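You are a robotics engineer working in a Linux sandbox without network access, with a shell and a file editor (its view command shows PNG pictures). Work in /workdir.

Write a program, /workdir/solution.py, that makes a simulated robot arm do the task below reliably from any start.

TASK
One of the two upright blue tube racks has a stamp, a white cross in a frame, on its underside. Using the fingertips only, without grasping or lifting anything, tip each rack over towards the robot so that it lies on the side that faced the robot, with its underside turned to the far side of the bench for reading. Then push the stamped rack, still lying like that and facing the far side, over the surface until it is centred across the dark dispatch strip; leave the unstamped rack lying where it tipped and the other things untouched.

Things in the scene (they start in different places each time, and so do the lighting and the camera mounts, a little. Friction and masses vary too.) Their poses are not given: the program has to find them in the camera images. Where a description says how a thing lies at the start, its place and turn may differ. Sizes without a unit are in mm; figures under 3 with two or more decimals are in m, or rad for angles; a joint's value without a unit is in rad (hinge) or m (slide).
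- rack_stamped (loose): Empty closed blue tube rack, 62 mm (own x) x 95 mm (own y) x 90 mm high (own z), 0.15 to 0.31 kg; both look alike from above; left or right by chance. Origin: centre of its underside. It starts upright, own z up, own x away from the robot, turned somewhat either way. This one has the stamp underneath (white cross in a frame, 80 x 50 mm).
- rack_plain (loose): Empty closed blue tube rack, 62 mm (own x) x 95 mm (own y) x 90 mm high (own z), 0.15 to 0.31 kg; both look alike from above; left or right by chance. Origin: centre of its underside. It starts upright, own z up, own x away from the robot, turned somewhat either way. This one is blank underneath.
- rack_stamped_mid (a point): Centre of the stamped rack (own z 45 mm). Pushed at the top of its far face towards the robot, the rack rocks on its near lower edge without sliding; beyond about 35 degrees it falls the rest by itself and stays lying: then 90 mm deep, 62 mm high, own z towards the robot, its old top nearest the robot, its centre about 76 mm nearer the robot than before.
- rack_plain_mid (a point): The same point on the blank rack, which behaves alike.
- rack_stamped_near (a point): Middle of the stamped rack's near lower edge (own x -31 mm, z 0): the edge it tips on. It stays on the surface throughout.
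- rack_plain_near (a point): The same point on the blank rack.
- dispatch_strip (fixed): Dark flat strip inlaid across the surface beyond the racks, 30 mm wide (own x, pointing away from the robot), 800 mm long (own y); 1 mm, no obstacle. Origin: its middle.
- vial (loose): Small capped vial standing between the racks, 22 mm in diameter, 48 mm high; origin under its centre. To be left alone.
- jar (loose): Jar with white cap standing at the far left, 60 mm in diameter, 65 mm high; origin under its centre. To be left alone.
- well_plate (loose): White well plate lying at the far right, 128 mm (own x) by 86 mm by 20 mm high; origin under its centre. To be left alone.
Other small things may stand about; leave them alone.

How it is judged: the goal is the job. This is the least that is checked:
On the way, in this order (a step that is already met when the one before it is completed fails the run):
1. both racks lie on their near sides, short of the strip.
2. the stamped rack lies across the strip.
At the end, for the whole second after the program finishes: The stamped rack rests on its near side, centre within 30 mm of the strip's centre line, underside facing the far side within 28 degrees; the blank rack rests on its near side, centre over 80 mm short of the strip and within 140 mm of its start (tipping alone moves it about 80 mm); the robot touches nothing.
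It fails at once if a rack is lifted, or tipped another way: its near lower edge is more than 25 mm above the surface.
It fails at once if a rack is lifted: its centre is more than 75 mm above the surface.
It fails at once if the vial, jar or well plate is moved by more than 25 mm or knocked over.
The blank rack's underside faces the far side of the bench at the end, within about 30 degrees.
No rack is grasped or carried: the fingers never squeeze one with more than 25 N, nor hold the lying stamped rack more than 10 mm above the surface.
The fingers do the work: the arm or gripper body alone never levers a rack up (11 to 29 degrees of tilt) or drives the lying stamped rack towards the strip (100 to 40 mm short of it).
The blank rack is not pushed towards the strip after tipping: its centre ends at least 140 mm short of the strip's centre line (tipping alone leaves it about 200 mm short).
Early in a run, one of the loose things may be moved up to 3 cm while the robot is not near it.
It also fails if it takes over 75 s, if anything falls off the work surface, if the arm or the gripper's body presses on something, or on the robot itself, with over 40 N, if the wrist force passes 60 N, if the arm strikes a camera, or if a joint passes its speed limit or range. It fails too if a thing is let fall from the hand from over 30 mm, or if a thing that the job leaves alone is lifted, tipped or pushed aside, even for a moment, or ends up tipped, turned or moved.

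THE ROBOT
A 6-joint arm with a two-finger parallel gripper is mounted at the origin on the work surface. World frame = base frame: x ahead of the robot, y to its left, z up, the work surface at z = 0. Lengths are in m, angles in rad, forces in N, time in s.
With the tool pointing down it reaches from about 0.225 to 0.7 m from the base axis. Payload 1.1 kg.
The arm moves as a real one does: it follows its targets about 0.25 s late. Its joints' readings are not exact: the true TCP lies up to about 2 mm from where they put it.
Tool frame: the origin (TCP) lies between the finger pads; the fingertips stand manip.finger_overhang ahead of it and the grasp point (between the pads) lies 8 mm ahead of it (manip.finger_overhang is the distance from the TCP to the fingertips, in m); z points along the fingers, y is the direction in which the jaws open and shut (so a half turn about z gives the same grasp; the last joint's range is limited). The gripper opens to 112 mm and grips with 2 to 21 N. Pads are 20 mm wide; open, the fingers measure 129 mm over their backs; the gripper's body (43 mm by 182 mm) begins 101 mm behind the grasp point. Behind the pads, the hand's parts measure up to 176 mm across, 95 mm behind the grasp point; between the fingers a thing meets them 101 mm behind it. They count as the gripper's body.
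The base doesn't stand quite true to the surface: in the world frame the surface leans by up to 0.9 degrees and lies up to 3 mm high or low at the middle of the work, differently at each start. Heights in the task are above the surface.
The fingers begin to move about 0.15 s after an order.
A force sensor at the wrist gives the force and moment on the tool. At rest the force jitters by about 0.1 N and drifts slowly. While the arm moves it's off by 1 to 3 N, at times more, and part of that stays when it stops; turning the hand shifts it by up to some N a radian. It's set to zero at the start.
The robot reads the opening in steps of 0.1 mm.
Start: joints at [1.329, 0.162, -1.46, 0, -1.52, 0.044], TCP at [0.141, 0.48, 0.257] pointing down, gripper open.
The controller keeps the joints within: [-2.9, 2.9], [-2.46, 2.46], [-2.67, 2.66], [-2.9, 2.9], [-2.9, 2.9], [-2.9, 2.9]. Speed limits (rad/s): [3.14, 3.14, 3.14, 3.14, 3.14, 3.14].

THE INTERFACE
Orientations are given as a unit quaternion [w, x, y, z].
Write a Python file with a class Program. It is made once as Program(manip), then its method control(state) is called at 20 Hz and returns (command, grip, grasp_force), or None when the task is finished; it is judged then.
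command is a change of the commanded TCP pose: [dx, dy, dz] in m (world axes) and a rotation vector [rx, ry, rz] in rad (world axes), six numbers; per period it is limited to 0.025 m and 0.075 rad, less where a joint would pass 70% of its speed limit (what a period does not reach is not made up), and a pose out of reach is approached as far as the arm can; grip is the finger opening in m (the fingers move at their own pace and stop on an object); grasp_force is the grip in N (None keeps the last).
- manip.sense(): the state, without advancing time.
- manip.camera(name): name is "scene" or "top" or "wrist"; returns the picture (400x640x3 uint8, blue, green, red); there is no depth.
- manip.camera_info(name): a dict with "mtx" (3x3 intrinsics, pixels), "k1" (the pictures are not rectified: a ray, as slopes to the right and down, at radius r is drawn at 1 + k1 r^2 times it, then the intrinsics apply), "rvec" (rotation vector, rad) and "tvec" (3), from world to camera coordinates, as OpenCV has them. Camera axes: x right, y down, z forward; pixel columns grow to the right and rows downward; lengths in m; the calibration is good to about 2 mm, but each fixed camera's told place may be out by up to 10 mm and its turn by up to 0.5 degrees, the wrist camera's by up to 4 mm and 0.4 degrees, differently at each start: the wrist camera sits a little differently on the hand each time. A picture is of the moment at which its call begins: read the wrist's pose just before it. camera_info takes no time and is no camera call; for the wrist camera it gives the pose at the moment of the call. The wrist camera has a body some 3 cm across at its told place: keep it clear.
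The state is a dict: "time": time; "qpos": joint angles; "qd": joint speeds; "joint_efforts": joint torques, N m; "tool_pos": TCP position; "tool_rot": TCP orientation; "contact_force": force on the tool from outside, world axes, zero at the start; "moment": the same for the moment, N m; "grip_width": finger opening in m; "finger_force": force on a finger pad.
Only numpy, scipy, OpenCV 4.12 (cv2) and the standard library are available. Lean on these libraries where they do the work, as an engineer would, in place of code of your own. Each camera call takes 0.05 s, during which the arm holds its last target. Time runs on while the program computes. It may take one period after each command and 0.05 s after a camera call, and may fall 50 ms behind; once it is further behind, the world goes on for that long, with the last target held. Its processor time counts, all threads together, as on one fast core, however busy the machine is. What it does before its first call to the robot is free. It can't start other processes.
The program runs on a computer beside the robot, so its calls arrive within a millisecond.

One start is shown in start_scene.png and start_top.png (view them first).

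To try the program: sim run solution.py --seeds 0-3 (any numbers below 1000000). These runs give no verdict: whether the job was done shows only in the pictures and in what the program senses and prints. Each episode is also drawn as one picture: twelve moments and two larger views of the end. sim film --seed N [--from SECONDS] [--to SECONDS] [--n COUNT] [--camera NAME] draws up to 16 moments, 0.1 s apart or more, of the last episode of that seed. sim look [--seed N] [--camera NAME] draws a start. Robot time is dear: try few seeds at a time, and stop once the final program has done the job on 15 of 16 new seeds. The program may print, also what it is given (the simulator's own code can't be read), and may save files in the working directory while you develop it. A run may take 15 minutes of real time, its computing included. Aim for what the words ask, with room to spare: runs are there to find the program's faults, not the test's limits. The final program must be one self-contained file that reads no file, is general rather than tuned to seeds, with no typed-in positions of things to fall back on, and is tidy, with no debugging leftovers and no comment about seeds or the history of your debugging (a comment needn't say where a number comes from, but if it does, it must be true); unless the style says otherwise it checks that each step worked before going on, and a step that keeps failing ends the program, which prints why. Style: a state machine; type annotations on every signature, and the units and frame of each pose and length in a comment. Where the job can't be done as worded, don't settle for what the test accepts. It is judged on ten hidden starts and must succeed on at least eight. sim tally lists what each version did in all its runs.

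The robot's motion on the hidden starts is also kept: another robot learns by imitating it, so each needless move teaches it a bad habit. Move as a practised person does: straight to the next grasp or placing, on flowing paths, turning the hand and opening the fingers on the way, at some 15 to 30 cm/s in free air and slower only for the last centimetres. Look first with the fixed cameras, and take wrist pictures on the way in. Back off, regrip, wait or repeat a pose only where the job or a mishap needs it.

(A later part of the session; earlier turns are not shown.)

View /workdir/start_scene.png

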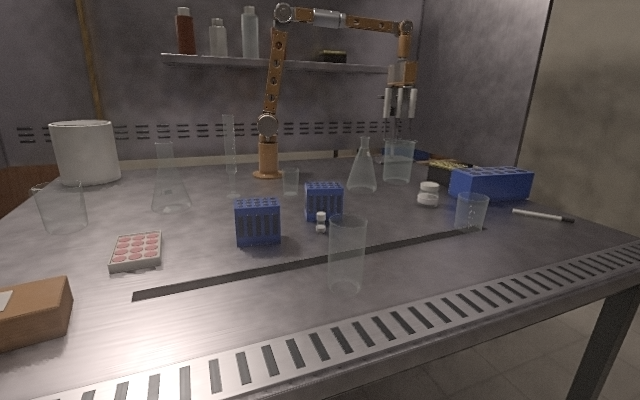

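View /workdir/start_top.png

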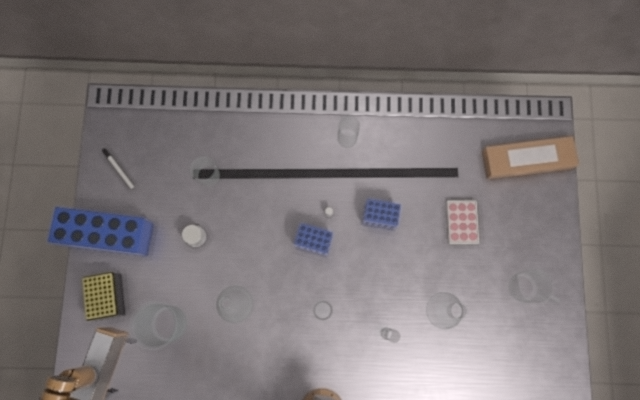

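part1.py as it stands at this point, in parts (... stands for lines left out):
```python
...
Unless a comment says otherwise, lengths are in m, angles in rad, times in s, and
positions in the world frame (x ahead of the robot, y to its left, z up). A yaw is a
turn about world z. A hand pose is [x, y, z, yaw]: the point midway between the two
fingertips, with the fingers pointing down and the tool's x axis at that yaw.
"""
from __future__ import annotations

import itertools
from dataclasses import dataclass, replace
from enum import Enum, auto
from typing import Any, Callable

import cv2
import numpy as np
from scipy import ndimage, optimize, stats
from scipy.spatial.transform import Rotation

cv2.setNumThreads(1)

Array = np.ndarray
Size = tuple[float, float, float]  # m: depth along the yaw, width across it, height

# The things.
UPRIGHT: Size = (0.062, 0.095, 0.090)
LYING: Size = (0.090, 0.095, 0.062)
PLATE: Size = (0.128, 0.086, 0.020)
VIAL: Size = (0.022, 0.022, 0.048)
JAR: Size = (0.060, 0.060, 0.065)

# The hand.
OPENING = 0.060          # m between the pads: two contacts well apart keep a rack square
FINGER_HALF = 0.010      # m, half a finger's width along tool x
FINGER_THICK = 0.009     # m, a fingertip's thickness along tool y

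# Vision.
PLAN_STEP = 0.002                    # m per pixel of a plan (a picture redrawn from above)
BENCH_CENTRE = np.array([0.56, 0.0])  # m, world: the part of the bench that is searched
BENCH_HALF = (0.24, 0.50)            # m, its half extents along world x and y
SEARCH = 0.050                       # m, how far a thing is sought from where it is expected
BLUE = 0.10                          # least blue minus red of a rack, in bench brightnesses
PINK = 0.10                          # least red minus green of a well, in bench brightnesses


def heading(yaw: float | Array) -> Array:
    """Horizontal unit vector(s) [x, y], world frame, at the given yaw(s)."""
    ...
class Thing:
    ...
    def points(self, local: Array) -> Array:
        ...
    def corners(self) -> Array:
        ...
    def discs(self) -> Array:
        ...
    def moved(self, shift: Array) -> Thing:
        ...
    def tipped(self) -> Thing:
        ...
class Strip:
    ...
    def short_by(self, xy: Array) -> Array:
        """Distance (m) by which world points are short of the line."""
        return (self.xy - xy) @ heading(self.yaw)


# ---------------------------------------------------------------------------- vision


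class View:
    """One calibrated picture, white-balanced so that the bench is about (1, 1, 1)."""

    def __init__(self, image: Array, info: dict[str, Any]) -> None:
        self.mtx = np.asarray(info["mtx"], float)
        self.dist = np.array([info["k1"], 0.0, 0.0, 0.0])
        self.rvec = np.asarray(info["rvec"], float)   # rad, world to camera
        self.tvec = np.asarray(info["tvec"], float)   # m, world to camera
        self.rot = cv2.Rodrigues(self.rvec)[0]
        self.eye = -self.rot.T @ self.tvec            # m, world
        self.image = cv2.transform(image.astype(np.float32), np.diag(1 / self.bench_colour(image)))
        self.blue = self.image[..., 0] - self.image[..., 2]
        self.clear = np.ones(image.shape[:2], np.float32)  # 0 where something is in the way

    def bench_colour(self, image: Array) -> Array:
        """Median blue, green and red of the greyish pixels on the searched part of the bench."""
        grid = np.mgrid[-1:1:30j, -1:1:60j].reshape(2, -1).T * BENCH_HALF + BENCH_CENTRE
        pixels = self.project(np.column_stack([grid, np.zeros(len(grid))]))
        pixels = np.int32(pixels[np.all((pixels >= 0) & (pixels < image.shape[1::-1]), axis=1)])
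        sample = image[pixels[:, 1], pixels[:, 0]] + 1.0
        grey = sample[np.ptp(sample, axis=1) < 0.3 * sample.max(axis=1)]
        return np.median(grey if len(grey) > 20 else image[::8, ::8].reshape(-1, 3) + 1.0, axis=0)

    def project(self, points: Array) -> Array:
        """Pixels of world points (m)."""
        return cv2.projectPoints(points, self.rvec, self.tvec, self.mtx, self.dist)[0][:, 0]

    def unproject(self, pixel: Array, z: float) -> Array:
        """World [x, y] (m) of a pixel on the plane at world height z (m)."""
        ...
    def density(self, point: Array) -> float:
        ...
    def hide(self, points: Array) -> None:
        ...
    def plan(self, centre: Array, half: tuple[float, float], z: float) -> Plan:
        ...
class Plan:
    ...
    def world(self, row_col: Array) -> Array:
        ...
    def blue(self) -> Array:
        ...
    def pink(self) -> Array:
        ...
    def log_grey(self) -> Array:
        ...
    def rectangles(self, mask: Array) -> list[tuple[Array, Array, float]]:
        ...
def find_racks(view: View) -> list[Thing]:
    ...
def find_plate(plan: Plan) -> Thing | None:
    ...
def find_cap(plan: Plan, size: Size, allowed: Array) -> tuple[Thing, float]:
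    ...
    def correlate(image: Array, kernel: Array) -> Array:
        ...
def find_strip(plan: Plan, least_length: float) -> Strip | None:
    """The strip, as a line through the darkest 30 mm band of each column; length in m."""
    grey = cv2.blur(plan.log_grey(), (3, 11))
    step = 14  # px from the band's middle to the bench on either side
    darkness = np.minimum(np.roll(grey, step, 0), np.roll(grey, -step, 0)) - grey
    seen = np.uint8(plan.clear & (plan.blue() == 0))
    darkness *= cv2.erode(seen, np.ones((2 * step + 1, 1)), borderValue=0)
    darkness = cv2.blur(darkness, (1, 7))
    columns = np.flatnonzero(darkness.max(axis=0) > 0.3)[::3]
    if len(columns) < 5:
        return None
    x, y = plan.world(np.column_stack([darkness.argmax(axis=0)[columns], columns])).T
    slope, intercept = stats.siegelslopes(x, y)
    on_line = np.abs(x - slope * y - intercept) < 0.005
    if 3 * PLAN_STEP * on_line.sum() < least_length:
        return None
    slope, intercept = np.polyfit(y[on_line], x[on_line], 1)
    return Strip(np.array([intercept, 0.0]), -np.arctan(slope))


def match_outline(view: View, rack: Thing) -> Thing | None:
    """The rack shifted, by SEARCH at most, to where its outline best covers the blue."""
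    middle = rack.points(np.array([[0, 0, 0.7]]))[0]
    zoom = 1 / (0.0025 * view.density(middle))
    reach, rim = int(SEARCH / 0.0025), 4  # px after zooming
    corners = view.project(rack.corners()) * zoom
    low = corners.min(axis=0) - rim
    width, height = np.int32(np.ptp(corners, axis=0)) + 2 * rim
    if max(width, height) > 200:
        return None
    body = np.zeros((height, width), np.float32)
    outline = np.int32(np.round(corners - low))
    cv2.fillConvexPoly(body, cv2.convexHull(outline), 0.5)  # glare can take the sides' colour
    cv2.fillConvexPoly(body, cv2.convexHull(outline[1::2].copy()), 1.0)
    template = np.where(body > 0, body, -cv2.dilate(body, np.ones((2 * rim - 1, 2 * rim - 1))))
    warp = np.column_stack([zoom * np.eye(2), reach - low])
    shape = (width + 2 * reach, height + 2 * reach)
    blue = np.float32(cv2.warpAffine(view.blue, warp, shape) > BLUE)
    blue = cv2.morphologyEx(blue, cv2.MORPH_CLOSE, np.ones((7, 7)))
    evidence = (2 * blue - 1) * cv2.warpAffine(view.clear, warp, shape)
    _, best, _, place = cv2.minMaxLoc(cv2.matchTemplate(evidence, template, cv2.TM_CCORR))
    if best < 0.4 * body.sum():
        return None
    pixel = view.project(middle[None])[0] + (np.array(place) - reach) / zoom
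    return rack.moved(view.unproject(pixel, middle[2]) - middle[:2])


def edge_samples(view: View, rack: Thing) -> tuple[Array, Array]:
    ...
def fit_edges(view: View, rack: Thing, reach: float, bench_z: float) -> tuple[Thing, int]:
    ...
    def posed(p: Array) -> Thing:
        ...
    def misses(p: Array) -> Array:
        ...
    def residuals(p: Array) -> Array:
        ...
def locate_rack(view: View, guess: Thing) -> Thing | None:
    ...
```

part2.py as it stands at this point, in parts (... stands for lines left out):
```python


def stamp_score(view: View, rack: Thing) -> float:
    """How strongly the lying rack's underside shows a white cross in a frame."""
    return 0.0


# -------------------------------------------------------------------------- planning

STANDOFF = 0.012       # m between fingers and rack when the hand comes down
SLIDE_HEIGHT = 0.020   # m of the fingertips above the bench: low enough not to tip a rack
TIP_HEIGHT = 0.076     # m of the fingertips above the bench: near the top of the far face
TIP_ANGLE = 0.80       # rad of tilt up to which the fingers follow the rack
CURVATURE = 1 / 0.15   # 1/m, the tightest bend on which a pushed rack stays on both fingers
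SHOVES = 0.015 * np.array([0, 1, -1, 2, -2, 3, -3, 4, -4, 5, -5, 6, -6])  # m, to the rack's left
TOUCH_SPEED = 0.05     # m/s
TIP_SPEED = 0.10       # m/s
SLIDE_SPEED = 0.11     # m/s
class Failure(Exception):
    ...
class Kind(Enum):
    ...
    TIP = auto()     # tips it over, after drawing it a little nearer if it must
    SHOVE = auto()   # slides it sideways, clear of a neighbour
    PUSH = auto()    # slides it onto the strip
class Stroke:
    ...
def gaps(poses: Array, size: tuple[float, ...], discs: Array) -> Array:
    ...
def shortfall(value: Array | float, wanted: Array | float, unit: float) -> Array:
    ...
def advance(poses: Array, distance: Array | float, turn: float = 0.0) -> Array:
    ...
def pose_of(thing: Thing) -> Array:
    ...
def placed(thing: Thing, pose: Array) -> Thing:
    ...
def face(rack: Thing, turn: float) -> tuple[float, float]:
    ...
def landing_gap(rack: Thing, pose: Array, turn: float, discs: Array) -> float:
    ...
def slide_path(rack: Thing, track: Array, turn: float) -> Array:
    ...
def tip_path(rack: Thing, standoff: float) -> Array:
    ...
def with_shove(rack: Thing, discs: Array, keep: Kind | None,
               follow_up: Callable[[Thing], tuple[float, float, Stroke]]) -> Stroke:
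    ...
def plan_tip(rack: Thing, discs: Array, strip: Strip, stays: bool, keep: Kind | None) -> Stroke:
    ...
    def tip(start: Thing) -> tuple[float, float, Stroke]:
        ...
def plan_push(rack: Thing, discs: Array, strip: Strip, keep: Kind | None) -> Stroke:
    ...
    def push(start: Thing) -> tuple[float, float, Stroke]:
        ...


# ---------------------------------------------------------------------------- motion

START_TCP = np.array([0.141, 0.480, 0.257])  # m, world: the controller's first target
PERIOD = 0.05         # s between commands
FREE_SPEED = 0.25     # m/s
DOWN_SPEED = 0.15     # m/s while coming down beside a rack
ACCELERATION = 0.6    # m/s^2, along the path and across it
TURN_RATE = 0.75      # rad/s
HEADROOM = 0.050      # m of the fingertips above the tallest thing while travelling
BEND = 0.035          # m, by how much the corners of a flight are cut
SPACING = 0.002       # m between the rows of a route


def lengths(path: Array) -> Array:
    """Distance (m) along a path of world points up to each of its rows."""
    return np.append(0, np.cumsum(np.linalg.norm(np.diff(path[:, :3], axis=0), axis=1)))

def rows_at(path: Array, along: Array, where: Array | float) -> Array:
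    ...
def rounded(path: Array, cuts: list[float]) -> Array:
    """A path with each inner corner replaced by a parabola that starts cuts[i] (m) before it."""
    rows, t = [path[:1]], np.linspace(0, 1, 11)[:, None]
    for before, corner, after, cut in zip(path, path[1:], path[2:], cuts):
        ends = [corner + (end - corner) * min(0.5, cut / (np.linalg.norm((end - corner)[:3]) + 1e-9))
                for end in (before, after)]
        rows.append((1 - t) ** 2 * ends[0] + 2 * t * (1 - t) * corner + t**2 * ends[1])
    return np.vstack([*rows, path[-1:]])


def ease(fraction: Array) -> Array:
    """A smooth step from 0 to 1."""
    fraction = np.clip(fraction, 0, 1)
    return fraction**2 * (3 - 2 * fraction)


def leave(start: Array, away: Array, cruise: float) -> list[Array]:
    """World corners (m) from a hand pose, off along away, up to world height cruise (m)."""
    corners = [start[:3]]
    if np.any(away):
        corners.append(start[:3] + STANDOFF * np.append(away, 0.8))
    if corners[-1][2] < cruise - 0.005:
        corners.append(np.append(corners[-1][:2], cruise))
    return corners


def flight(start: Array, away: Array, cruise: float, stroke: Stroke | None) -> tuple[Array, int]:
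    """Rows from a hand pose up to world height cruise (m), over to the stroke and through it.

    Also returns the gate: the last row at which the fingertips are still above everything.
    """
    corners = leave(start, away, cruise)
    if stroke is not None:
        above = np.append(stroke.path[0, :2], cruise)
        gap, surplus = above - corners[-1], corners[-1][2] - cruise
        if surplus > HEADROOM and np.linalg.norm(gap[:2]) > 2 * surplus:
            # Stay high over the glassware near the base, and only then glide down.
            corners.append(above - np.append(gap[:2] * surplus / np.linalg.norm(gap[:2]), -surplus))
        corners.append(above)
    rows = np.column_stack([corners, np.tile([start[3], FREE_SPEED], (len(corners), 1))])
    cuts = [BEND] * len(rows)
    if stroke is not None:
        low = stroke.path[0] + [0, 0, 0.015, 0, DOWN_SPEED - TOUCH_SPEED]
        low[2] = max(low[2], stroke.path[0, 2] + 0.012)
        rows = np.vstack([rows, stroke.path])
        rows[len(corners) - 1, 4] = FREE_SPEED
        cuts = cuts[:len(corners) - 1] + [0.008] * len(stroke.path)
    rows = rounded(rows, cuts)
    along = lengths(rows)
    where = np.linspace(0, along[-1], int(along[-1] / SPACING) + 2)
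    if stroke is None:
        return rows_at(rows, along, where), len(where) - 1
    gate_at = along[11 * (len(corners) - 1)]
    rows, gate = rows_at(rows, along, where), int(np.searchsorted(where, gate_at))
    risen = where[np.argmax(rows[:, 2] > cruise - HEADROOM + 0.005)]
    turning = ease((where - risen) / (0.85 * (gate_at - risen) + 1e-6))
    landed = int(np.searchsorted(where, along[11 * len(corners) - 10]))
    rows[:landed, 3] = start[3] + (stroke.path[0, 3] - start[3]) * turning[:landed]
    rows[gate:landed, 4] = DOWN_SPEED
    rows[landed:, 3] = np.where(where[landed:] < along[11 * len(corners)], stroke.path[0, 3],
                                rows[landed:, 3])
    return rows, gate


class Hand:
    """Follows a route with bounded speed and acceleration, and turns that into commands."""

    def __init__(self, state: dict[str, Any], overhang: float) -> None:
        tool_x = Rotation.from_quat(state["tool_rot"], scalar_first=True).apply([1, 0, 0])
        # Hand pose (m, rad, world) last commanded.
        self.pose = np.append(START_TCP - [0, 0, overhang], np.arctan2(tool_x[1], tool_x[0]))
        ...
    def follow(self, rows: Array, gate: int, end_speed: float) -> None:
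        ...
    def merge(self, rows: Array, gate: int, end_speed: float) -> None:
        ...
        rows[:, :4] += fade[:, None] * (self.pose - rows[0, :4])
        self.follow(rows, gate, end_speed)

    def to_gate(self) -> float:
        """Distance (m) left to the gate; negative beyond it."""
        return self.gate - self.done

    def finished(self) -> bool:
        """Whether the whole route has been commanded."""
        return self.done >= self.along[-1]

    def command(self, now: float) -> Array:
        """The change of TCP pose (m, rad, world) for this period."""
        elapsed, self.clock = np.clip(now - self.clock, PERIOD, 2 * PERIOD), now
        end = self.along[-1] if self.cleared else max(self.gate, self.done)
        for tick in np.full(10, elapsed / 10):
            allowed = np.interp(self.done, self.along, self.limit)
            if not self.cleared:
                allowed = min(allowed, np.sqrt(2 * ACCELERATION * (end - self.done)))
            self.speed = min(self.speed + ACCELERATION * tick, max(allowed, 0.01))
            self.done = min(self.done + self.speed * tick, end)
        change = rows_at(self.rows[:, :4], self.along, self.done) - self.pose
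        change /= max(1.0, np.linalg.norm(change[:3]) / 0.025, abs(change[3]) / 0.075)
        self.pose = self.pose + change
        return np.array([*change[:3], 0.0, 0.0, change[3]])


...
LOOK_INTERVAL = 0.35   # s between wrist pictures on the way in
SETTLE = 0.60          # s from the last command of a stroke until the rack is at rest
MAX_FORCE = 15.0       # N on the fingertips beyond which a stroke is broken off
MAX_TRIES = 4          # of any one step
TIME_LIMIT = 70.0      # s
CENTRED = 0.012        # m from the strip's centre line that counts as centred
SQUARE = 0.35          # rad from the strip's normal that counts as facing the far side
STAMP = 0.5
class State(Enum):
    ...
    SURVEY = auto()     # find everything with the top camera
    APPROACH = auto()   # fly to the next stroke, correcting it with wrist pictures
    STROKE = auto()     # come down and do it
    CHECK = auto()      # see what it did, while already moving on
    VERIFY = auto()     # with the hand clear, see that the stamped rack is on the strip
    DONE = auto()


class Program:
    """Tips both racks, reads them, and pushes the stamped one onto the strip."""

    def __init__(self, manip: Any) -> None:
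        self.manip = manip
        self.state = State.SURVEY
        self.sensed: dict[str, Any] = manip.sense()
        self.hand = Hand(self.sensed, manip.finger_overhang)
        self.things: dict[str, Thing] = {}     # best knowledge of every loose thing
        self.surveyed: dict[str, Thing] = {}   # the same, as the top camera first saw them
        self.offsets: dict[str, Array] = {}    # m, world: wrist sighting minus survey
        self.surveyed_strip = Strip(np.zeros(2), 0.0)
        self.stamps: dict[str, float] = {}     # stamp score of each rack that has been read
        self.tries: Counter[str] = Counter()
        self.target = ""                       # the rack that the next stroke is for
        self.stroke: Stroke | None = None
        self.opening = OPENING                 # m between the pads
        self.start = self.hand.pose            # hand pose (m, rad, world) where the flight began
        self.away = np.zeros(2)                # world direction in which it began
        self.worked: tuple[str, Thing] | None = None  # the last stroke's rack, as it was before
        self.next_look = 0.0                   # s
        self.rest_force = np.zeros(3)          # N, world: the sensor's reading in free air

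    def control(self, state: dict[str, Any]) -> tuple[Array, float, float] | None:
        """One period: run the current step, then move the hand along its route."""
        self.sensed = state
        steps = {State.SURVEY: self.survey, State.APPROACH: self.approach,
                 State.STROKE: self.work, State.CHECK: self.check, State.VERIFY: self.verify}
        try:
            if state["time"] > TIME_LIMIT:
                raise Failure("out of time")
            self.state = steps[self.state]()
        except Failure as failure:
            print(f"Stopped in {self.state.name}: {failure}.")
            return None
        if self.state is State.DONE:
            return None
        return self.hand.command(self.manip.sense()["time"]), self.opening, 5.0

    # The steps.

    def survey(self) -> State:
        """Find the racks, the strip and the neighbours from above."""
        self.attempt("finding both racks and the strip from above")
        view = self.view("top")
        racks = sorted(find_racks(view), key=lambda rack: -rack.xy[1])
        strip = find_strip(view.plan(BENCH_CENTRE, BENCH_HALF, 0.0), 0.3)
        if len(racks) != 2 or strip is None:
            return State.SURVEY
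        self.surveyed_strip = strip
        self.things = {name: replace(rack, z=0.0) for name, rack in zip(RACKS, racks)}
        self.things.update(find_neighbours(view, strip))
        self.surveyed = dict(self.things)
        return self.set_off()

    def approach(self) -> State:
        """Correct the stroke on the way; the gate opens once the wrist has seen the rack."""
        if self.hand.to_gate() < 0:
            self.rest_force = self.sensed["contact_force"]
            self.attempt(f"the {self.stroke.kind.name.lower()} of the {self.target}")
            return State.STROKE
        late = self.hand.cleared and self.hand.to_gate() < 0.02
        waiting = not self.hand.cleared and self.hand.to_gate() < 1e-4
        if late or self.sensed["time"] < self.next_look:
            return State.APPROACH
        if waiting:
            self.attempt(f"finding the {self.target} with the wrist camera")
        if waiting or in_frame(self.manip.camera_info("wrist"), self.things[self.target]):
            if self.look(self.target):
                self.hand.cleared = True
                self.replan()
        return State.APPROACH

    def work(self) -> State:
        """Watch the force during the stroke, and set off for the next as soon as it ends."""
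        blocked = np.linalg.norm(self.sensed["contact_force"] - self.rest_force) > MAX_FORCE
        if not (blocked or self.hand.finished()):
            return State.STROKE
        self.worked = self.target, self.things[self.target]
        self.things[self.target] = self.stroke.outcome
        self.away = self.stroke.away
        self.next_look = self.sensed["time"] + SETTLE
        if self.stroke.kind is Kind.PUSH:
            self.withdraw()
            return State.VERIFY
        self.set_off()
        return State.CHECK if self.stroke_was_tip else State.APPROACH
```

```bash
cd /workdir; python3 - <<'E'
a=open('part1.py').read();b=open('part2.py').read()
def cut(s,x,y,new):
    i=s.index(x);j=s.index(y,i) if y else len(s);return s[:i]+new+s[j:]
a=a.replace("import itertools\n","import itertools\nfrom collections import Counter\n")
a=a.replace("SEARCH = 0.050 ","SEARCH = 0.055 ")
a=a.replace("# The things.\n",'# The things.\nRACKS = ("left rack", "right rack")\n')
a=cut(a,"class View:","    def bench_colour",'''class Camera:
    """A calibrated camera at one moment."""

    def __init__(self, info: dict[str, Any]) -> None:
        self.mtx = np.asarray(info["mtx"], float)
        self.dist = np.array([info["k1"], 0.0, 0.0, 0.0])
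        self.rot = cv2.Rodrigues(np.asarray(info["rvec"], float))[0]  # world to camera
        self.tvec = np.asarray(info["tvec"], float)                   # m, world to camera
        self.eye = -self.rot.T @ self.tvec                            # m, world

    def project(self, points: Array) -> Array:
        """Pixels of world points (m). Unlike with cv2.projectPoints, the distortion cannot
        fold a point far off the axis back into the picture."""
        own = points @ self.rot.T + self.tvec
        slope = own[:, :2] / np.maximum(own[:, 2:], 0.01)
        bulge = 1 + self.dist[0] * np.minimum(np.sum(slope**2, axis=1, keepdims=True), 2.0)
        return slope * bulge * self.mtx.diagonal()[:2] + self.mtx[:2, 2]

    def unproject(self, pixel: Array, z: float) -> Array:
        """World [x, y] (m) of a pixel on the plane at world height z (m)."""
        slope = cv2.undistortPoints(pixel.reshape(1, 1, 2), self.mtx, self.dist).ravel()
        ray = self.rot.T @ np.append(slope, 1.0)
        return (self.eye + ray * (z - self.eye[2]) / ray[2])[:2]

    def density(self, point: Array) -> float:
        """Pixels per m at a world point (m)."""
        return self.mtx[0, 0] / max((self.rot @ point + self.tvec)[2], 0.01)

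    def frames(self, thing: Thing) -> bool:
        """Whether most of the thing's top is in the picture."""
        top = np.mgrid[-0.5:0.5:5j, -0.5:0.5:5j, 1:1:1j].reshape(3, -1).T
        return in_picture(self.project(thing.points(top))).mean() > 0.7


def in_picture(pixels: Array) -> Array:
    """Which of the pixels lie inside a camera's picture."""
    return np.all((pixels >= 0) & (pixels < PICTURE), axis=1)


class View(Camera):
    """One calibrated picture, white-balanced so that the bench is about (1, 1, 1)."""

    def __init__(self, info: dict[str, Any], image: Array) -> None:
        super().__init__(info)
        self.image = cv2.transform(image.astype(np.float32), np.diag(1 / self.bench_colour(image)))
        self.blue = self.image[..., 0] - self.image[..., 2]
        self.clear = np.ones(image.shape[:2], np.float32)  # 0 where something is in the way

''')
i=a.index("    def project(self",a.index("def bench_colour"));j=a.index("    def hide(")
a=a[:i]+a[j:]
a=a.replace("np.int32(pixels[np.all((pixels >= 0) & (pixels < image.shape[1::-1]), axis=1)])","np.int32(pixels[in_picture(pixels)])")
a=a.replace("# Vision.\n","# Vision.\nPICTURE = (640, 400)                 # px\n")
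a=a.replace('''    slope, intercept = np.polyfit(y[on_line], x[on_line], 1)
    return Strip(np.array([intercept, 0.0]), -np.arctan(slope))''','''    x, y = x[on_line], y[on_line]
    return Strip(np.array([x.mean(), y.mean()]), -np.arctan(np.polyfit(y, x, 1)[0]))''')
a=a.replace("def match_outline(",'''def find_neighbours(view: View, strip: Strip) -> dict[str, Thing]:
    """The well plate, the jar and the vial in a picture of the whole bench from above."""
    plate = find_plate(view.plan(BENCH_CENTRE, BENCH_HALF, PLATE[2]))
    found = {} if plate is None else {"well plate": plate}
    for name, size in (("jar", JAR), ("vial", VIAL)):
        plan = view.plan(BENCH_CENTRE, BENCH_HALF, size[2])
        world = plan.world(np.stack(np.indices(plan.clear.shape), axis=-1))
        allowed = strip.short_by(world) > 0.04
        for other in found.values():
            allowed &= np.linalg.norm(world - other.xy, axis=-1) > 0.04
        found[name] = find_cap(plan, size, allowed)[0]
    return found


def locate_neighbour(view: View, guess: Thing, bench_z: float) -> Thing | None:
    """The plate, jar or vial, if the picture plainly shows it near the guess.

    bench_z (m, world) is the height of the bench thereabouts.
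    """
    half = SEARCH + 0.6 * guess.size[0]
    plan = view.plan(guess.xy, (half, half), bench_z + guess.size[2])
    if guess.size == PLATE:
        return find_plate(plan)
    world = plan.world(np.stack(np.indices(plan.clear.shape), axis=-1))
    cap, score = find_cap(plan, guess.size, np.linalg.norm(world - guess.xy, axis=-1) < SEARCH)
    return cap if score > (0.95 if guess.size == VIAL else 0.70) else None


def match_outline(''',1)
b=cut(b,"def leave(","class Hand:",'''def flight(start: Array, away: Array, cruise: float, stroke: Stroke | None) -> tuple[Array, int]:
    """A route from a hand pose off along away, up to world height cruise (m), over to the
    stroke and through it, as rows of hand pose and speed limit (m/s).

    Also returns the gate: the last row at which the fingertips are still above everything.
    """
    corners = [start[:3]]
    if np.any(away):
        corners.append(start[:3] + STANDOFF * np.append(away, 0.8))
    if corners[-1][2] < cruise - 0.015:
        corners.append(np.append(corners[-1][:2], cruise))
    work, yaw = np.empty((0, 5)), start[3]
    if stroke is not None:
        work, yaw = stroke.path, stroke.path[0, 3]
        above = np.append(work[0, :2], cruise)
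        back, surplus = corners[-1][:2] - above[:2], corners[-1][2] - cruise
        if surplus > HEADROOM and np.linalg.norm(back) > 2 * surplus:
            # Stay high over whatever stands on the way, and only then glide down.
            corners.append(above + surplus * np.append(back / np.linalg.norm(back), 1))
        corners.append(above)
    air = np.column_stack([corners, np.tile([yaw, FREE_SPEED], (len(corners), 1))])
    cuts = [BEND] * (len(air) - 1) + [0.008] * len(work)
    rows = rounded(np.vstack([air, work]), cuts)
    along = lengths(rows)
    gate_at = along[min(CORNER_ROWS * (len(air) - 1), len(rows) - 1)]
    where = np.linspace(0, along[-1], int(along[-1] / SPACING) + 3)
    rows = rows_at(rows, along, where)
    risen_at = where[np.argmax(rows[:, 2] > cruise - HEADROOM)]
    rows[:, 3] += (start[3] - yaw) * (1 - ease((where - risen_at) / (gate_at - risen_at + 1e-6)))
    return rows, min(int(np.searchsorted(where, gate_at)), len(rows) - 1)


''')
b=b.replace("np.linspace(0, 1, 11)[:, None]","np.linspace(0, 1, CORNER_ROWS)[:, None]").replace("SPACING = 0.002 ","CORNER_ROWS = 11      # rows that make up one rounded corner\nSPACING = 0.002 ")
b=b.replace("DOWN_SPEED = 0.15     # m/s while coming down beside a rack\n","").replace("TURN_RATE = 0.75 ","TURN_RATE = 1.0  ")
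b=b.replace("        elapsed, self.clock = np.clip(now - self.clock, PERIOD, 2 * PERIOD), now\n","        # Time spent on a picture is made up only in part, to stay within the joints' speeds.\n        elapsed, self.clock = np.clip(now - self.clock, PERIOD, 1.4 * PERIOD), now\n")
b=cut(b,"class Program:",None,'''class Program:
    """Tips both racks, reads them, and pushes the stamped one onto the strip."""

    def __init__(self, manip: Any) -> None:
        self.manip = manip
        self.state = State.SURVEY
        self.sensed: dict[str, Any] = manip.sense()
        self.hand = Hand(self.sensed, manip.finger_overhang)
        self.bench: Bench
        self.stroke: Stroke                    # the stroke under way, or being flown to
        self.target = ""                       # the rack that it is for
        self.before: tuple[str, Thing]         # the last stroke's rack, as it was before it
        self.stamps: dict[str, float] = {}     # stamp score of each rack that has been read
        self.tries: Counter[str] = Counter()
        self.opening = self.sensed["grip_width"]  # m between the pads
        self.start = self.hand.pose            # hand pose (m, rad, world) where the flight began
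        self.away = np.zeros(2)                # world direction in which it began
        self.next_look = 0.0                   # s
        self.rest_force = np.zeros(3)          # N, world: the sensor's reading in free air

    def control(self, state: dict[str, Any]) -> tuple[Array, float, float] | None:
        """One period: run the current step, then move the hand along its route."""
        self.sensed = state
        steps = {State.SURVEY: self.survey, State.APPROACH: self.approach,
                 State.STROKE: self.work, State.CHECK: self.check, State.VERIFY: self.verify}
        try:
            if state["time"] > TIME_LIMIT:
                raise Failure("out of time")
            self.state = steps[self.state]()
        except Failure as failure:
            print(f"Stopped in {self.state.name}: {failure}.")
            return None
        if self.state is State.DONE:
            return None
        return self.hand.command(self.manip.sense()["time"]), self.opening, 5.0

    # The steps.

    def survey(self) -> State:
        """Find the racks, the strip and the neighbours from above."""
        self.attempt("finding both racks and the strip from above")
        view = self.view("top")
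        racks = sorted(find_racks(view), key=lambda rack: -rack.xy[1])
        strip = find_strip(view.plan(BENCH_CENTRE, BENCH_HALF, 0.0), 0.3)
        if len(racks) != 2 or strip is None:
            return State.SURVEY
        things = {name: replace(rack, z=0.0) for name, rack in zip(RACKS, racks)}
        self.bench = Bench(things | find_neighbours(view, strip), strip)
        self.set_off(np.zeros(2))
        return State.APPROACH

    def approach(self) -> State:
        """Correct the stroke on the way; the gate opens once the wrist has seen the rack."""
        if self.hand.to_gate() < 0:
            self.attempt(f"the {self.stroke.kind.name.lower()} of the {self.target}")
            self.rest_force = self.sensed["contact_force"]
            self.next_look = np.inf
            return State.STROKE
        too_late = self.hand.cleared and self.hand.to_gate() < 0.02
        if too_late or self.sensed["time"] < self.next_look:
            return State.APPROACH
        if self.hand.to_gate() == 0:
            self.attempt(f"finding the {self.target} with the wrist camera")
        elif not Camera(self.manip.camera_info("wrist")).frames(self.bench.things[self.target]):
            return State.APPROACH
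        if self.bench.update(self.view("wrist"), self.target):
            self.correct(seen=self.target)
        return State.APPROACH

    def work(self) -> State:
        """Watch over the stroke, and move on as soon as it ends or goes wrong."""
        blocked = np.linalg.norm(self.sensed["contact_force"] - self.rest_force) > MAX_FORCE
        if not (blocked or self.hand.finished()):
            return State.STROKE
        kind, away = self.stroke.kind, self.stroke.away
        self.before = self.target, self.bench.things[self.target]
        if blocked:
            print(f"The {kind.name.lower()} of the {self.target} met too much force.")
            self.withdraw(-self.hand.direction())
            return State.VERIFY
        self.bench.put(self.target, self.stroke.outcome)
        if kind is Kind.PUSH:
            self.withdraw(away)
            return State.VERIFY
        self.set_off(away)
        if kind is Kind.SHOVE:
            return State.APPROACH
        self.next_look = self.sensed["time"] + SETTLE
        return State.CHECK

    def check(self) -> State:
        """See that the rack fell as it should, and read the lying racks' undersides."""
        if self.sensed["time"] < self.next_look:
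            return State.CHECK
        name, upright = self.before
        view = self.view("wrist")
        if not self.bench.update(view, name):
            if locate_rack(view, upright) is None:
                self.attempt(f"finding the {name} after tipping it")
                return State.CHECK
            print(f"The {name} is still upright.")
            self.bench.put(name, upright)
            self.set_off(np.zeros(2))
            return State.APPROACH
        view = self.view("scene")
        self.stamps = {rack: stamp_score(view, self.bench.things[rack])
                       for rack in RACKS if self.bench.things[rack].size == LYING}
        if len(self.stamps) == 2 and sum(score > STAMP for score in self.stamps.values()) != 1:
            self.attempt("seeing the stamp on exactly one rack")
            return State.CHECK
        self.correct(seen=name)
        return State.APPROACH

    def verify(self) -> State:
        """With the hand clear, finish if the stamped rack is on the strip, or go on."""
        if not self.hand.finished() or self.sensed["time"] < self.next_look:
            return State.VERIFY
        if not self.bench.update(self.view("wrist"), self.target):
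            self.attempt(f"finding the {self.target} after moving it")
            return State.VERIFY
        rack, strip = self.bench.things[self.target], self.bench.strip
        short, skew = strip.short_by(rack.xy), rack.yaw - strip.yaw
        if short > CENTRED:
            self.set_off(np.zeros(2))
            return State.APPROACH
        if short < -2 * CENTRED or abs(skew) > SQUARE:
            raise Failure(f"the stamped rack is {-1000 * short:.0f} mm past the strip's centre "
                          f"line and turned by {np.degrees(skew):.0f} degrees")
        print(f"Done: the {self.target} has the stamp and lies {1000 * abs(short):.0f} mm from "
              f"the strip's centre line, turned by {np.degrees(skew):.0f} degrees.")
        return State.DONE

    # Helpers of the steps.

    def attempt(self, step: str) -> None:
        """Count one more try at a step, and give up on one that keeps failing."""
        self.tries[step] += 1
        if self.tries[step] > MAX_TRIES:
            raise Failure(f"{step} failed {MAX_TRIES} times")

    def view(self, name: str) -> View:
        """A picture from the named camera; in the wrist's, the fingers are masked out."""
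        state = self.manip.sense()
        view = View(self.manip.camera_info(name), self.manip.camera(name))
        self.next_look = state["time"] + LOOK_INTERVAL
        if name == "wrist":
            tool = Rotation.from_quat(state["tool_rot"], scalar_first=True)
            finger = FINGER_HULL + [0, state["grip_width"] / 2, self.manip.finger_overhang]
            for side in (1, -1):
                view.hide(state["tool_pos"] + tool.apply(finger * [1, side, 1]))
        return view

    def next_target(self) -> str:
        """The rack to work on: an upright one while there is one, then the stamped one."""
        upright = [name for name in RACKS if self.bench.things[name].size == UPRIGHT]
        if upright:
            return self.target if self.target in upright else min(upright, key=self.bench.hemmed_in)
        return max(RACKS, key=lambda name: self.stamps.get(name, STAMP))

    def plan(self, keep: Kind | None) -> Stroke:
        """The next stroke for the target rack."""
        rack, discs = self.bench.things[self.target], self.bench.discs_around(self.target)
        if rack.size == LYING:
            return plan_push(rack, discs, self.bench.strip, keep)
        may_be_blank = all(score > STAMP for score in self.stamps.values())
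        return plan_tip(rack, discs, self.bench.strip, may_be_blank, keep)

    def route(self) -> tuple[Array, int, float]:
        """Rows, gate and end speed (m/s) of the flight to the stroke and through it."""
        self.opening = self.stroke.opening
        rows, gate = flight(self.start, self.away, self.bench.tallest() + HEADROOM, self.stroke)
        return rows, gate, TIP_SPEED if self.stroke.kind is Kind.TIP else 0.0

    def set_off(self, away: Array) -> None:
        """Plan the next stroke and start for it, leaving along away (world unit [x, y])."""
        self.target = self.next_target()
        self.stroke = self.plan(None)
        self.start, self.away = self.hand.pose, away
        self.hand.follow(*self.route())
        self.hand.cleared = False
        self.next_look = self.sensed["time"] + SETTLE

    def correct(self, seen: str) -> None:
        """Bring the flight up to date after a sighting of the named rack."""
        if self.next_target() != self.target:
            self.set_off(np.zeros(2))
            return
        old, self.stroke = self.stroke, self.plan(self.stroke.kind)
        if np.linalg.norm(self.stroke.path[0, :2] - old.path[0, :2]) < SEARCH:
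            self.hand.merge(*self.route())
        else:
            self.start, self.away = self.hand.pose, np.zeros(2)
            self.hand.follow(*self.route())
        self.hand.cleared |= seen == self.target

    def withdraw(self, away: Array) -> None:
        """Back off along away (world unit [x, y]) and rise clear of everything."""
        self.hand.follow(*flight(self.hand.pose, away, self.bench.tallest() + HEADROOM, None), 0.0)
        self.next_look = self.sensed["time"] + SETTLE
''')
b=b.replace("    def finished(self)",'''    def direction(self) -> Array:
        """World [x, y] of the unit vector along which the route runs here."""
        behind, here = rows_at(self.rows[:, :2], self.along, self.done - np.array([SPACING, 0]))
        return (here - behind) / SPACING

    def finished(self)''')
b=b.replace("# -------------------------------------------------------------------------- planning",'''class Bench:
    """Where everything is: the top camera's survey, improved by each wrist picture.

    What the wrist has not seen keeps its surveyed place, shifted by the median difference
    between the two cameras, which one thing moved since the survey does not spoil.
    """

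    def __init__(self, things: dict[str, Thing], strip: Strip) -> None:
        self.things, self.strip = dict(things), strip
        self.untouched, self.surveyed_strip = things, strip  # as surveyed
        self.offsets: dict[str, Array] = {}  # m, world: wrist sighting minus survey
        self.strip_seen = False

    def put(self, name: str, rack: Thing) -> None:
        """Note where a stroke has left a rack."""
        self.things[name] = rack
        self.untouched.pop(name, None)

    def sight(self, name: str, thing: Thing | None) -> None:
        """Note a wrist sighting, if there was one."""
        if thing is not None:
            self.things[name] = thing
            if name in self.untouched:
                self.offsets[name] = thing.xy - self.untouched[name].xy

    def update(self, view: View, name: str) -> bool:
        """Take in a wrist picture of the named rack; False if it does not show it."""
        rack = locate_rack(view, self.things[name])
        if rack is None:
            return False
        self.sight(name, rack)
        view.hide(rack.corners())
        for other, thing in self.things.items():
            if other in RACKS and other != name:
                if other in self.untouched and view.frames(thing):
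                    self.sight(other, locate_rack(view, thing))
                view.hide(self.things[other].corners())
            elif other not in RACKS and view.frames(thing):
                self.sight(other, locate_neighbour(view, thing, rack.z))
        offset = np.median(list(self.offsets.values()), axis=0)
        for other in self.untouched.keys() - self.offsets.keys():
            self.things[other] = replace(self.untouched[other].moved(offset), z=rack.z)
        ahead = rack.xy + self.strip.short_by(rack.xy) * heading(self.strip.yaw)
        strip = find_strip(view.plan(ahead, (0.07, 0.20), rack.z), 0.10)
        if strip is not None and abs(strip.yaw - self.strip.yaw) < 0.05:
            self.strip, self.strip_seen = replace(self.strip, xy=strip.xy), True
        elif not self.strip_seen:
            self.strip = replace(self.strip, xy=self.surveyed_strip.xy + offset)
        return True

    def discs_around(self, name: str) -> Array:
        """Everything but the named thing, as discs [x, y, radius] (m, world)."""
        return np.vstack([thing.discs() for other, thing in self.things.items() if other != name])

    def hemmed_in(self, name: str) -> bool:
        """Whether the other rack stands where the fingers must come down to tip this one."""
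        rack, other = (self.things[key] for key in sorted(RACKS, key=name.__ne__))
        return landing_gap(rack, pose_of(rack), np.pi, other.discs()) < 0.008

    def tallest(self) -> float:
        """World height (m) of the tallest thing's top."""
        return max(thing.z + thing.size[2] for thing in self.things.values())


# -------------------------------------------------------------------------- planning''')
a=a.replace("OPENING = 0.060          # m between the pads: two contacts well apart keep a rack square\n","")
a=a.replace("\n# Vision.",'''FINGER_HULL = np.array([  # m, tool axes, from the middle of a pad's tip: a finger and a margin
    (x, y, z) for half, thick, z in ((0.014, 0.012, 0.003), (0.018, 0.026, -0.060))
    for x in (-half, half) for y in (-0.004, thick)])

# Vision.''')
open('solution.py','w').write(a+b)
E
cat > tail.py <<'E'

import pickle as _pk, time as _tm, os as _os
_P=Program
class Program(_P):
    def __init__(s,m):
        super().__init__(m); s.L=[];s.V=[];s.E=[];s.id=None
        cam=m.camera
    def view(s,name):
        st=s.manip.sense();info=s.manip.camera_info(name)
        outer=s;real=s.manip
        class M:
            finger_overhang=real.finger_overhang
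            def sense(_): return st
            def camera_info(_,n): return info
            def camera(_,n):
                im=real.camera(n); outer.V.append(dict(t=st['time'],name=n,info=info,im=im,st=st,state=outer.state.name));return im
        s.manip=M()
        try: return super().view(name)
        finally: s.manip=real
    def control(s,st):
        old=s.state;n=len(s.V);t0=_tm.process_time()
        out=super().control(st);cpu=_tm.process_time()-t0
        s.L.append((st,s.hand.pose.copy(),s.state.name))
        f=lambda r:f"({1000*r.xy[0]:.1f},{1000*r.xy[1]:.1f},{np.degrees(r.yaw):.1f}d,z{1000*r.z:.1f})"
        if hasattr(s,'bench') and (len(s.V)>n or s.state!=old):
            b=s.bench
            for v in s.V[n:]: v['things']={k:(t.xy,t.yaw,t.size,t.z) for k,t in b.things.items()}
            s.E.append(f"{st['time']:.2f} {old.name[:3]}>{s.state.name[:3]} {'+'.join(v['name'][0] for v in s.V[n:]):3} cpu{1000*cpu:3.0f} {s.target[0]} {s.stroke.kind.name}{len(s.stroke.path)} g{1000*s.hand.to_gate():.0f} L{f(b.things[RACKS[0]])} R{f(b.things[RACKS[1]])} v{(b.things['vial'].xy*1000).round()} strip{1000*b.strip.short_by(np.zeros(2)):.1f}{'w' if b.strip_seen else ''} {[round(x,2) for x in s.stamps.values()]}")
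        if out is None:
            i=int(s.V[0]['im'].sum())
            b=s.bench
            print('id',i,'offsets',{k[:5]:(v*1000).round().tolist() for k,v in b.offsets.items()},'short',[round(1000*float(b.strip.short_by(b.things[k].xy))) for k in RACKS],'yaw',[round(np.degrees(b.things[k].yaw)) for k in RACKS],'stamps',[round(x,2) for x in s.stamps.values()],'strokes',[k[4:9]+k[-10:-4]+str(v) for k,v in s.tries.items() if k[:4]=='the '],'other',[(k,v) for k,v in s.tries.items() if k[:4]!='the ' and 'above' not in k])
            _pk.dump((s.L,s.V,s.E),open(f'/workdir/runs/{i}.pkl','wb'))
            open(f'/workdir/runs/{i}.txt','w').write('\n'.join(s.E)+'\n')
        return out
E
mkdir -p runs; cat > t7.py <<'E'
from solution import *
import pickle,time,part1
W=pickle.load(open('W.pkl','rb'))
cv=lambda t:Thing(t.xy,t.yaw,t.size,0.)
ims=[]
for k,(racks,strip,plate,jar,vial) in enumerate(W):
  line=f'{k:2} '
  for stamped in RACKS:
    b=Bench({RACKS[0]:cv(racks[0]),RACKS[1]:cv(racks[1]),'p':cv(plate),'j':cv(jar),'v':cv(vial)},Strip(strip.xy,strip.yaw))
    order=sorted(RACKS,key=b.hemmed_in);s='';tm=0
    try:
      for n in order+[stamped]:
        for _ in range(4):
            r=b.things[n];t=time.process_time();d=b.discs_around(n)
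            st=plan_push(r,d,b.strip,None) if r.size==LYING else plan_tip(r,d,b.strip,n==order[0] or n!=stamped,None)
            tm=max(tm,time.process_time()-t)
            s+=n[0]+':'+st.kind.name
            if st.kind is Kind.SHOVE: s+=f'{1000*(st.outcome.xy-r.xy)[1]:.0f}'
            if st.kind is Kind.TIP and len(st.path)>17: s+=f'(draw{1000*np.linalg.norm(st.outcome.xy-r.tipped().xy):.0f},{np.degrees(r.yaw):.0f}>{np.degrees(st.outcome.yaw):.0f})'
            if st.kind is Kind.PUSH:
                tr=advance(st.path[1:,[0,1,3]],.055);s+=f'(gap{1000*gaps(tr,LYING,d).min():.0f} yaw{np.degrees(st.outcome.yaw-strip.yaw):.0f} max{np.degrees(abs(tr[:,2]).max()):.0f} s{1000*b.strip.short_by(st.outcome.xy):.0f})'
            s+=' ';b.put(n,st.outcome)
            if st.kind is not Kind.SHOVE:break
    except Failure as e: s+='FAIL'
    line+=f'| {s} {tm*1000:.0f}ms'
  print(line.replace('l:TIP r:TIP ',''))
E
OMP_NUM_THREADS=1 python3 t7.py
```

```text
 0 | l:PUSH(gap38 yaw0 max16 s0)  10ms| r:PUSH(gap63 yaw0 max1 s-0)  8ms
 1 | l:PUSH(gap66 yaw0 max11 s-0)  13ms| r:PUSH(gap130 yaw0 max16 s0)  9ms
 2 | l:TIP(draw20,0>0) r:TIP l:PUSH(gap15 yaw0 max7 s-0)  7ms| l:TIP(draw20,0>0) r:TIP r:PUSH(gap32 yaw-0 max2 s-0)  11ms
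 3 | l:PUSH(gap108 yaw0 max15 s0)  11ms| r:PUSH(gap49 yaw0 max22 s-0)  12ms
 4 | l:PUSH(gap37 yaw0 max6 s-0)  9ms| r:PUSH(gap63 yaw0 max11 s0)  12ms
 5 | l:PUSH(gap49 yaw0 max20 s-0)  9ms| r:PUSH(gap31 yaw0 max16 s0)  8ms
 6 | l:PUSH(gap30 yaw0 max3 s0)  11ms| r:PUSH(gap94 yaw0 max4 s0)  9ms
 7 | l:PUSH(gap57 yaw-0 max10 s-0)  11ms| r:PUSH(gap70 yaw0 max20 s-0)  9ms
 8 | l:PUSH(gap108 yaw0 max4 s-0)  12ms| r:PUSH(gap53 yaw0 max3 s-0)  9ms
 9 | l:PUSH(gap59 yaw0 max16 s0)  8ms| r:PUSH(gap87 yaw0 max3 s0)  10ms
10 | l:PUSH(gap15 yaw0 max24 s0)  11ms| r:PUSH(gap126 yaw0 max6 s-0)  8ms
11 | l:TIP(draw17,-24>-19) r:TIP l:PUSH(gap57 yaw0 max19 s-0)  8ms| l:TIP(draw17,-24>-19) r:TIP r:SHOVE-90 r:PUSH(gap22 yaw-0 max12 s-0)  165ms
12 | l:PUSH(gap29 yaw0 max10 s-0)  12ms| r:PUSH(gap43 yaw0 max6 s0)  8ms
13 | l:PUSH(gap37 yaw0 max13 s-0)  9ms| r:PUSH(gap61 yaw0 max18 s0)  10ms
14 | l:PUSH(gap36 yaw0 max3 s0)  11ms| r:PUSH(gap79 yaw0 max3 s0)  8ms
15 | l:PUSH(gap47 yaw0 max14 s0)  11ms| r:PUSH(gap90 yaw0 max18 s-0)  12ms
16 | l:TIP(draw34,31>19) r:TIP(draw20,7>7) l:PUSH(gap65 yaw0 max19 s0)  13ms| l:TIP(draw34,31>19) r:TIP r:PUSH(gap50 yaw0 max7 s0)  8ms
17 | l:PUSH(gap29 yaw-0 max8 s0)  9ms| r:PUSH(gap85 yaw-0 max8 s-0)  14ms
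18 | l:TIP r:TIP(draw20,-19>-19) l:PUSH(gap49 yaw0 max16 s0)  14ms| r:PUSH(gap56 yaw0 max19 s-0)  6ms
19 | l:PUSH(gap69 yaw0 max4 s-0)  13ms| r:PUSH(gap34 yaw0 max19 s-0)  14ms
20 | l:PUSH(gap81 yaw-0 max19 s-0)  7ms| r:PUSH(gap121 yaw-0 max10 s0)  10ms
21 | l:PUSH(gap101 yaw-0 max2 s-0)  10ms| r:PUSH(gap58 yaw-0 max18 s0)  8ms
22 | l:PUSH(gap55 yaw0 max16 s0)  11ms| r:PUSH(gap137 yaw0 max8 s0)  9ms
23 | l:PUSH(gap28 yaw0 max16 s0)  7ms| r:PUSH(gap36 yaw0 max8 s0)  10ms
24 | l:TIP r:TIP(draw15,1>1) l:PUSH(gap76 yaw0 max12 s0)  11ms| r:PUSH(gap115 yaw0 max4 s0)  7ms
25 | l:PUSH(gap115 yaw-0 max10 s0)  13ms| r:PUSH(gap46 yaw-0 max10 s0)  8ms
26 | l:PUSH(gap96 yaw0 max16 s0)  12ms| r:PUSH(gap39 yaw0 max2 s0)  11ms
27 | l:TIP r:SHOVE-30 r:TIP(draw31,10>16) l:PUSH(gap79 yaw-0 max1 s0)  40ms| l:TIP r:SHOVE-44 r:TIP r:PUSH(gap23 yaw-0 max10 s0)  17ms
28 | l:PUSH(gap50 yaw0 max13 s0)  7ms| r:PUSH(gap20 yaw0 max24 s0)  11ms
29 | l:PUSH(gap67 yaw0 max4 s-0)  11ms| r:PUSH(gap96 yaw-0 max6 s0)  14ms
30 | l:PUSH(gap35 yaw0 max3 s-0)  11ms| r:PUSH(gap104 yaw0 max17 s0)  9ms
31 | l:TIP r:SHOVE29 r:TIP(draw22,13>6) l:PUSH(gap39 yaw0 max15 s0)  22ms| l:TIP r:SHOVE29 r:TIP(draw22,13>6) r:PUSH(gap13 yaw0 max6 s-0)  22ms
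32 | l:PUSH(gap62 yaw0 max7 s0)  7ms| r:SHOVE44 r:PUSH(gap20 yaw0 max15 s0)  102ms
33 | l:PUSH(gap21 yaw0 max13 s-0)  11ms| r:PUSH(gap39 yaw0 max2 s-0)  8ms
34 | l:PUSH(gap75 yaw0 max1 s0)  9ms| r:PUSH(gap115 yaw-0 max1 s0)  10ms
35 | l:PUSH(gap21 yaw0 max17 s-0)  11ms| r:PUSH(gap65 yaw0 max12 s0)  8ms
36 | l:PUSH(gap41 yaw0 max3 s0)  13ms| r:PUSH(gap45 yaw0 max7 s0)  8ms
37 | l:TIP(draw39,1>14) r:TIP l:PUSH(gap14 yaw0 max14 s0)  10ms| l:TIP(draw39,1>14) r:TIP r:PUSH(gap62 yaw0 max8 s0)  8ms
38 | l:PUSH(gap33 yaw0 max2 s0)  10ms| r:PUSH(gap108 yaw0 max2 s0)  7ms
39 | l:PUSH(gap62 yaw0 max4 s-0)  11ms| r:PUSH(gap109 yaw-0 max6 s-0)  9ms
40 | l:PUSH(gap38 yaw0 max11 s0)  10ms| r:PUSH(gap43 yaw0 max13 s-0)  8ms
41 | l:PUSH(gap64 yaw0 max4 s-0)  9ms| r:PUSH(gap61 yaw0 max7 s-0)  11ms
42 | l:PUSH(gap58 yaw0 max2 s-0)  9ms| r:PUSH(gap84 yaw-0 max14 s-0)  13ms
43 | l:PUSH(gap66 yaw0 max3 s-0)  10ms| r:PUSH(gap78 yaw0 max10 s0)  9ms
44 | l:SHOVE-44 l:PUSH(gap23 yaw-0 max15 s0)  111ms| r:PUSH(gap81 yaw0 max13 s-0)  12ms
45 | l:PUSH(gap13 yaw0 max7 s0)  10ms| r:PUSH(gap45 yaw0 max7 s-0)  11ms
46 | l:TIP r:TIP(draw15,-10>-10) l:PUSH(gap67 yaw-0 max13 s-0)  11ms| r:PUSH(gap78 yaw-0 max10 s0)  9ms
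47 | l:PUSH(gap44 yaw0 max11 s0)  16ms| r:PUSH(gap18 yaw0 max10 s0)  12ms
```

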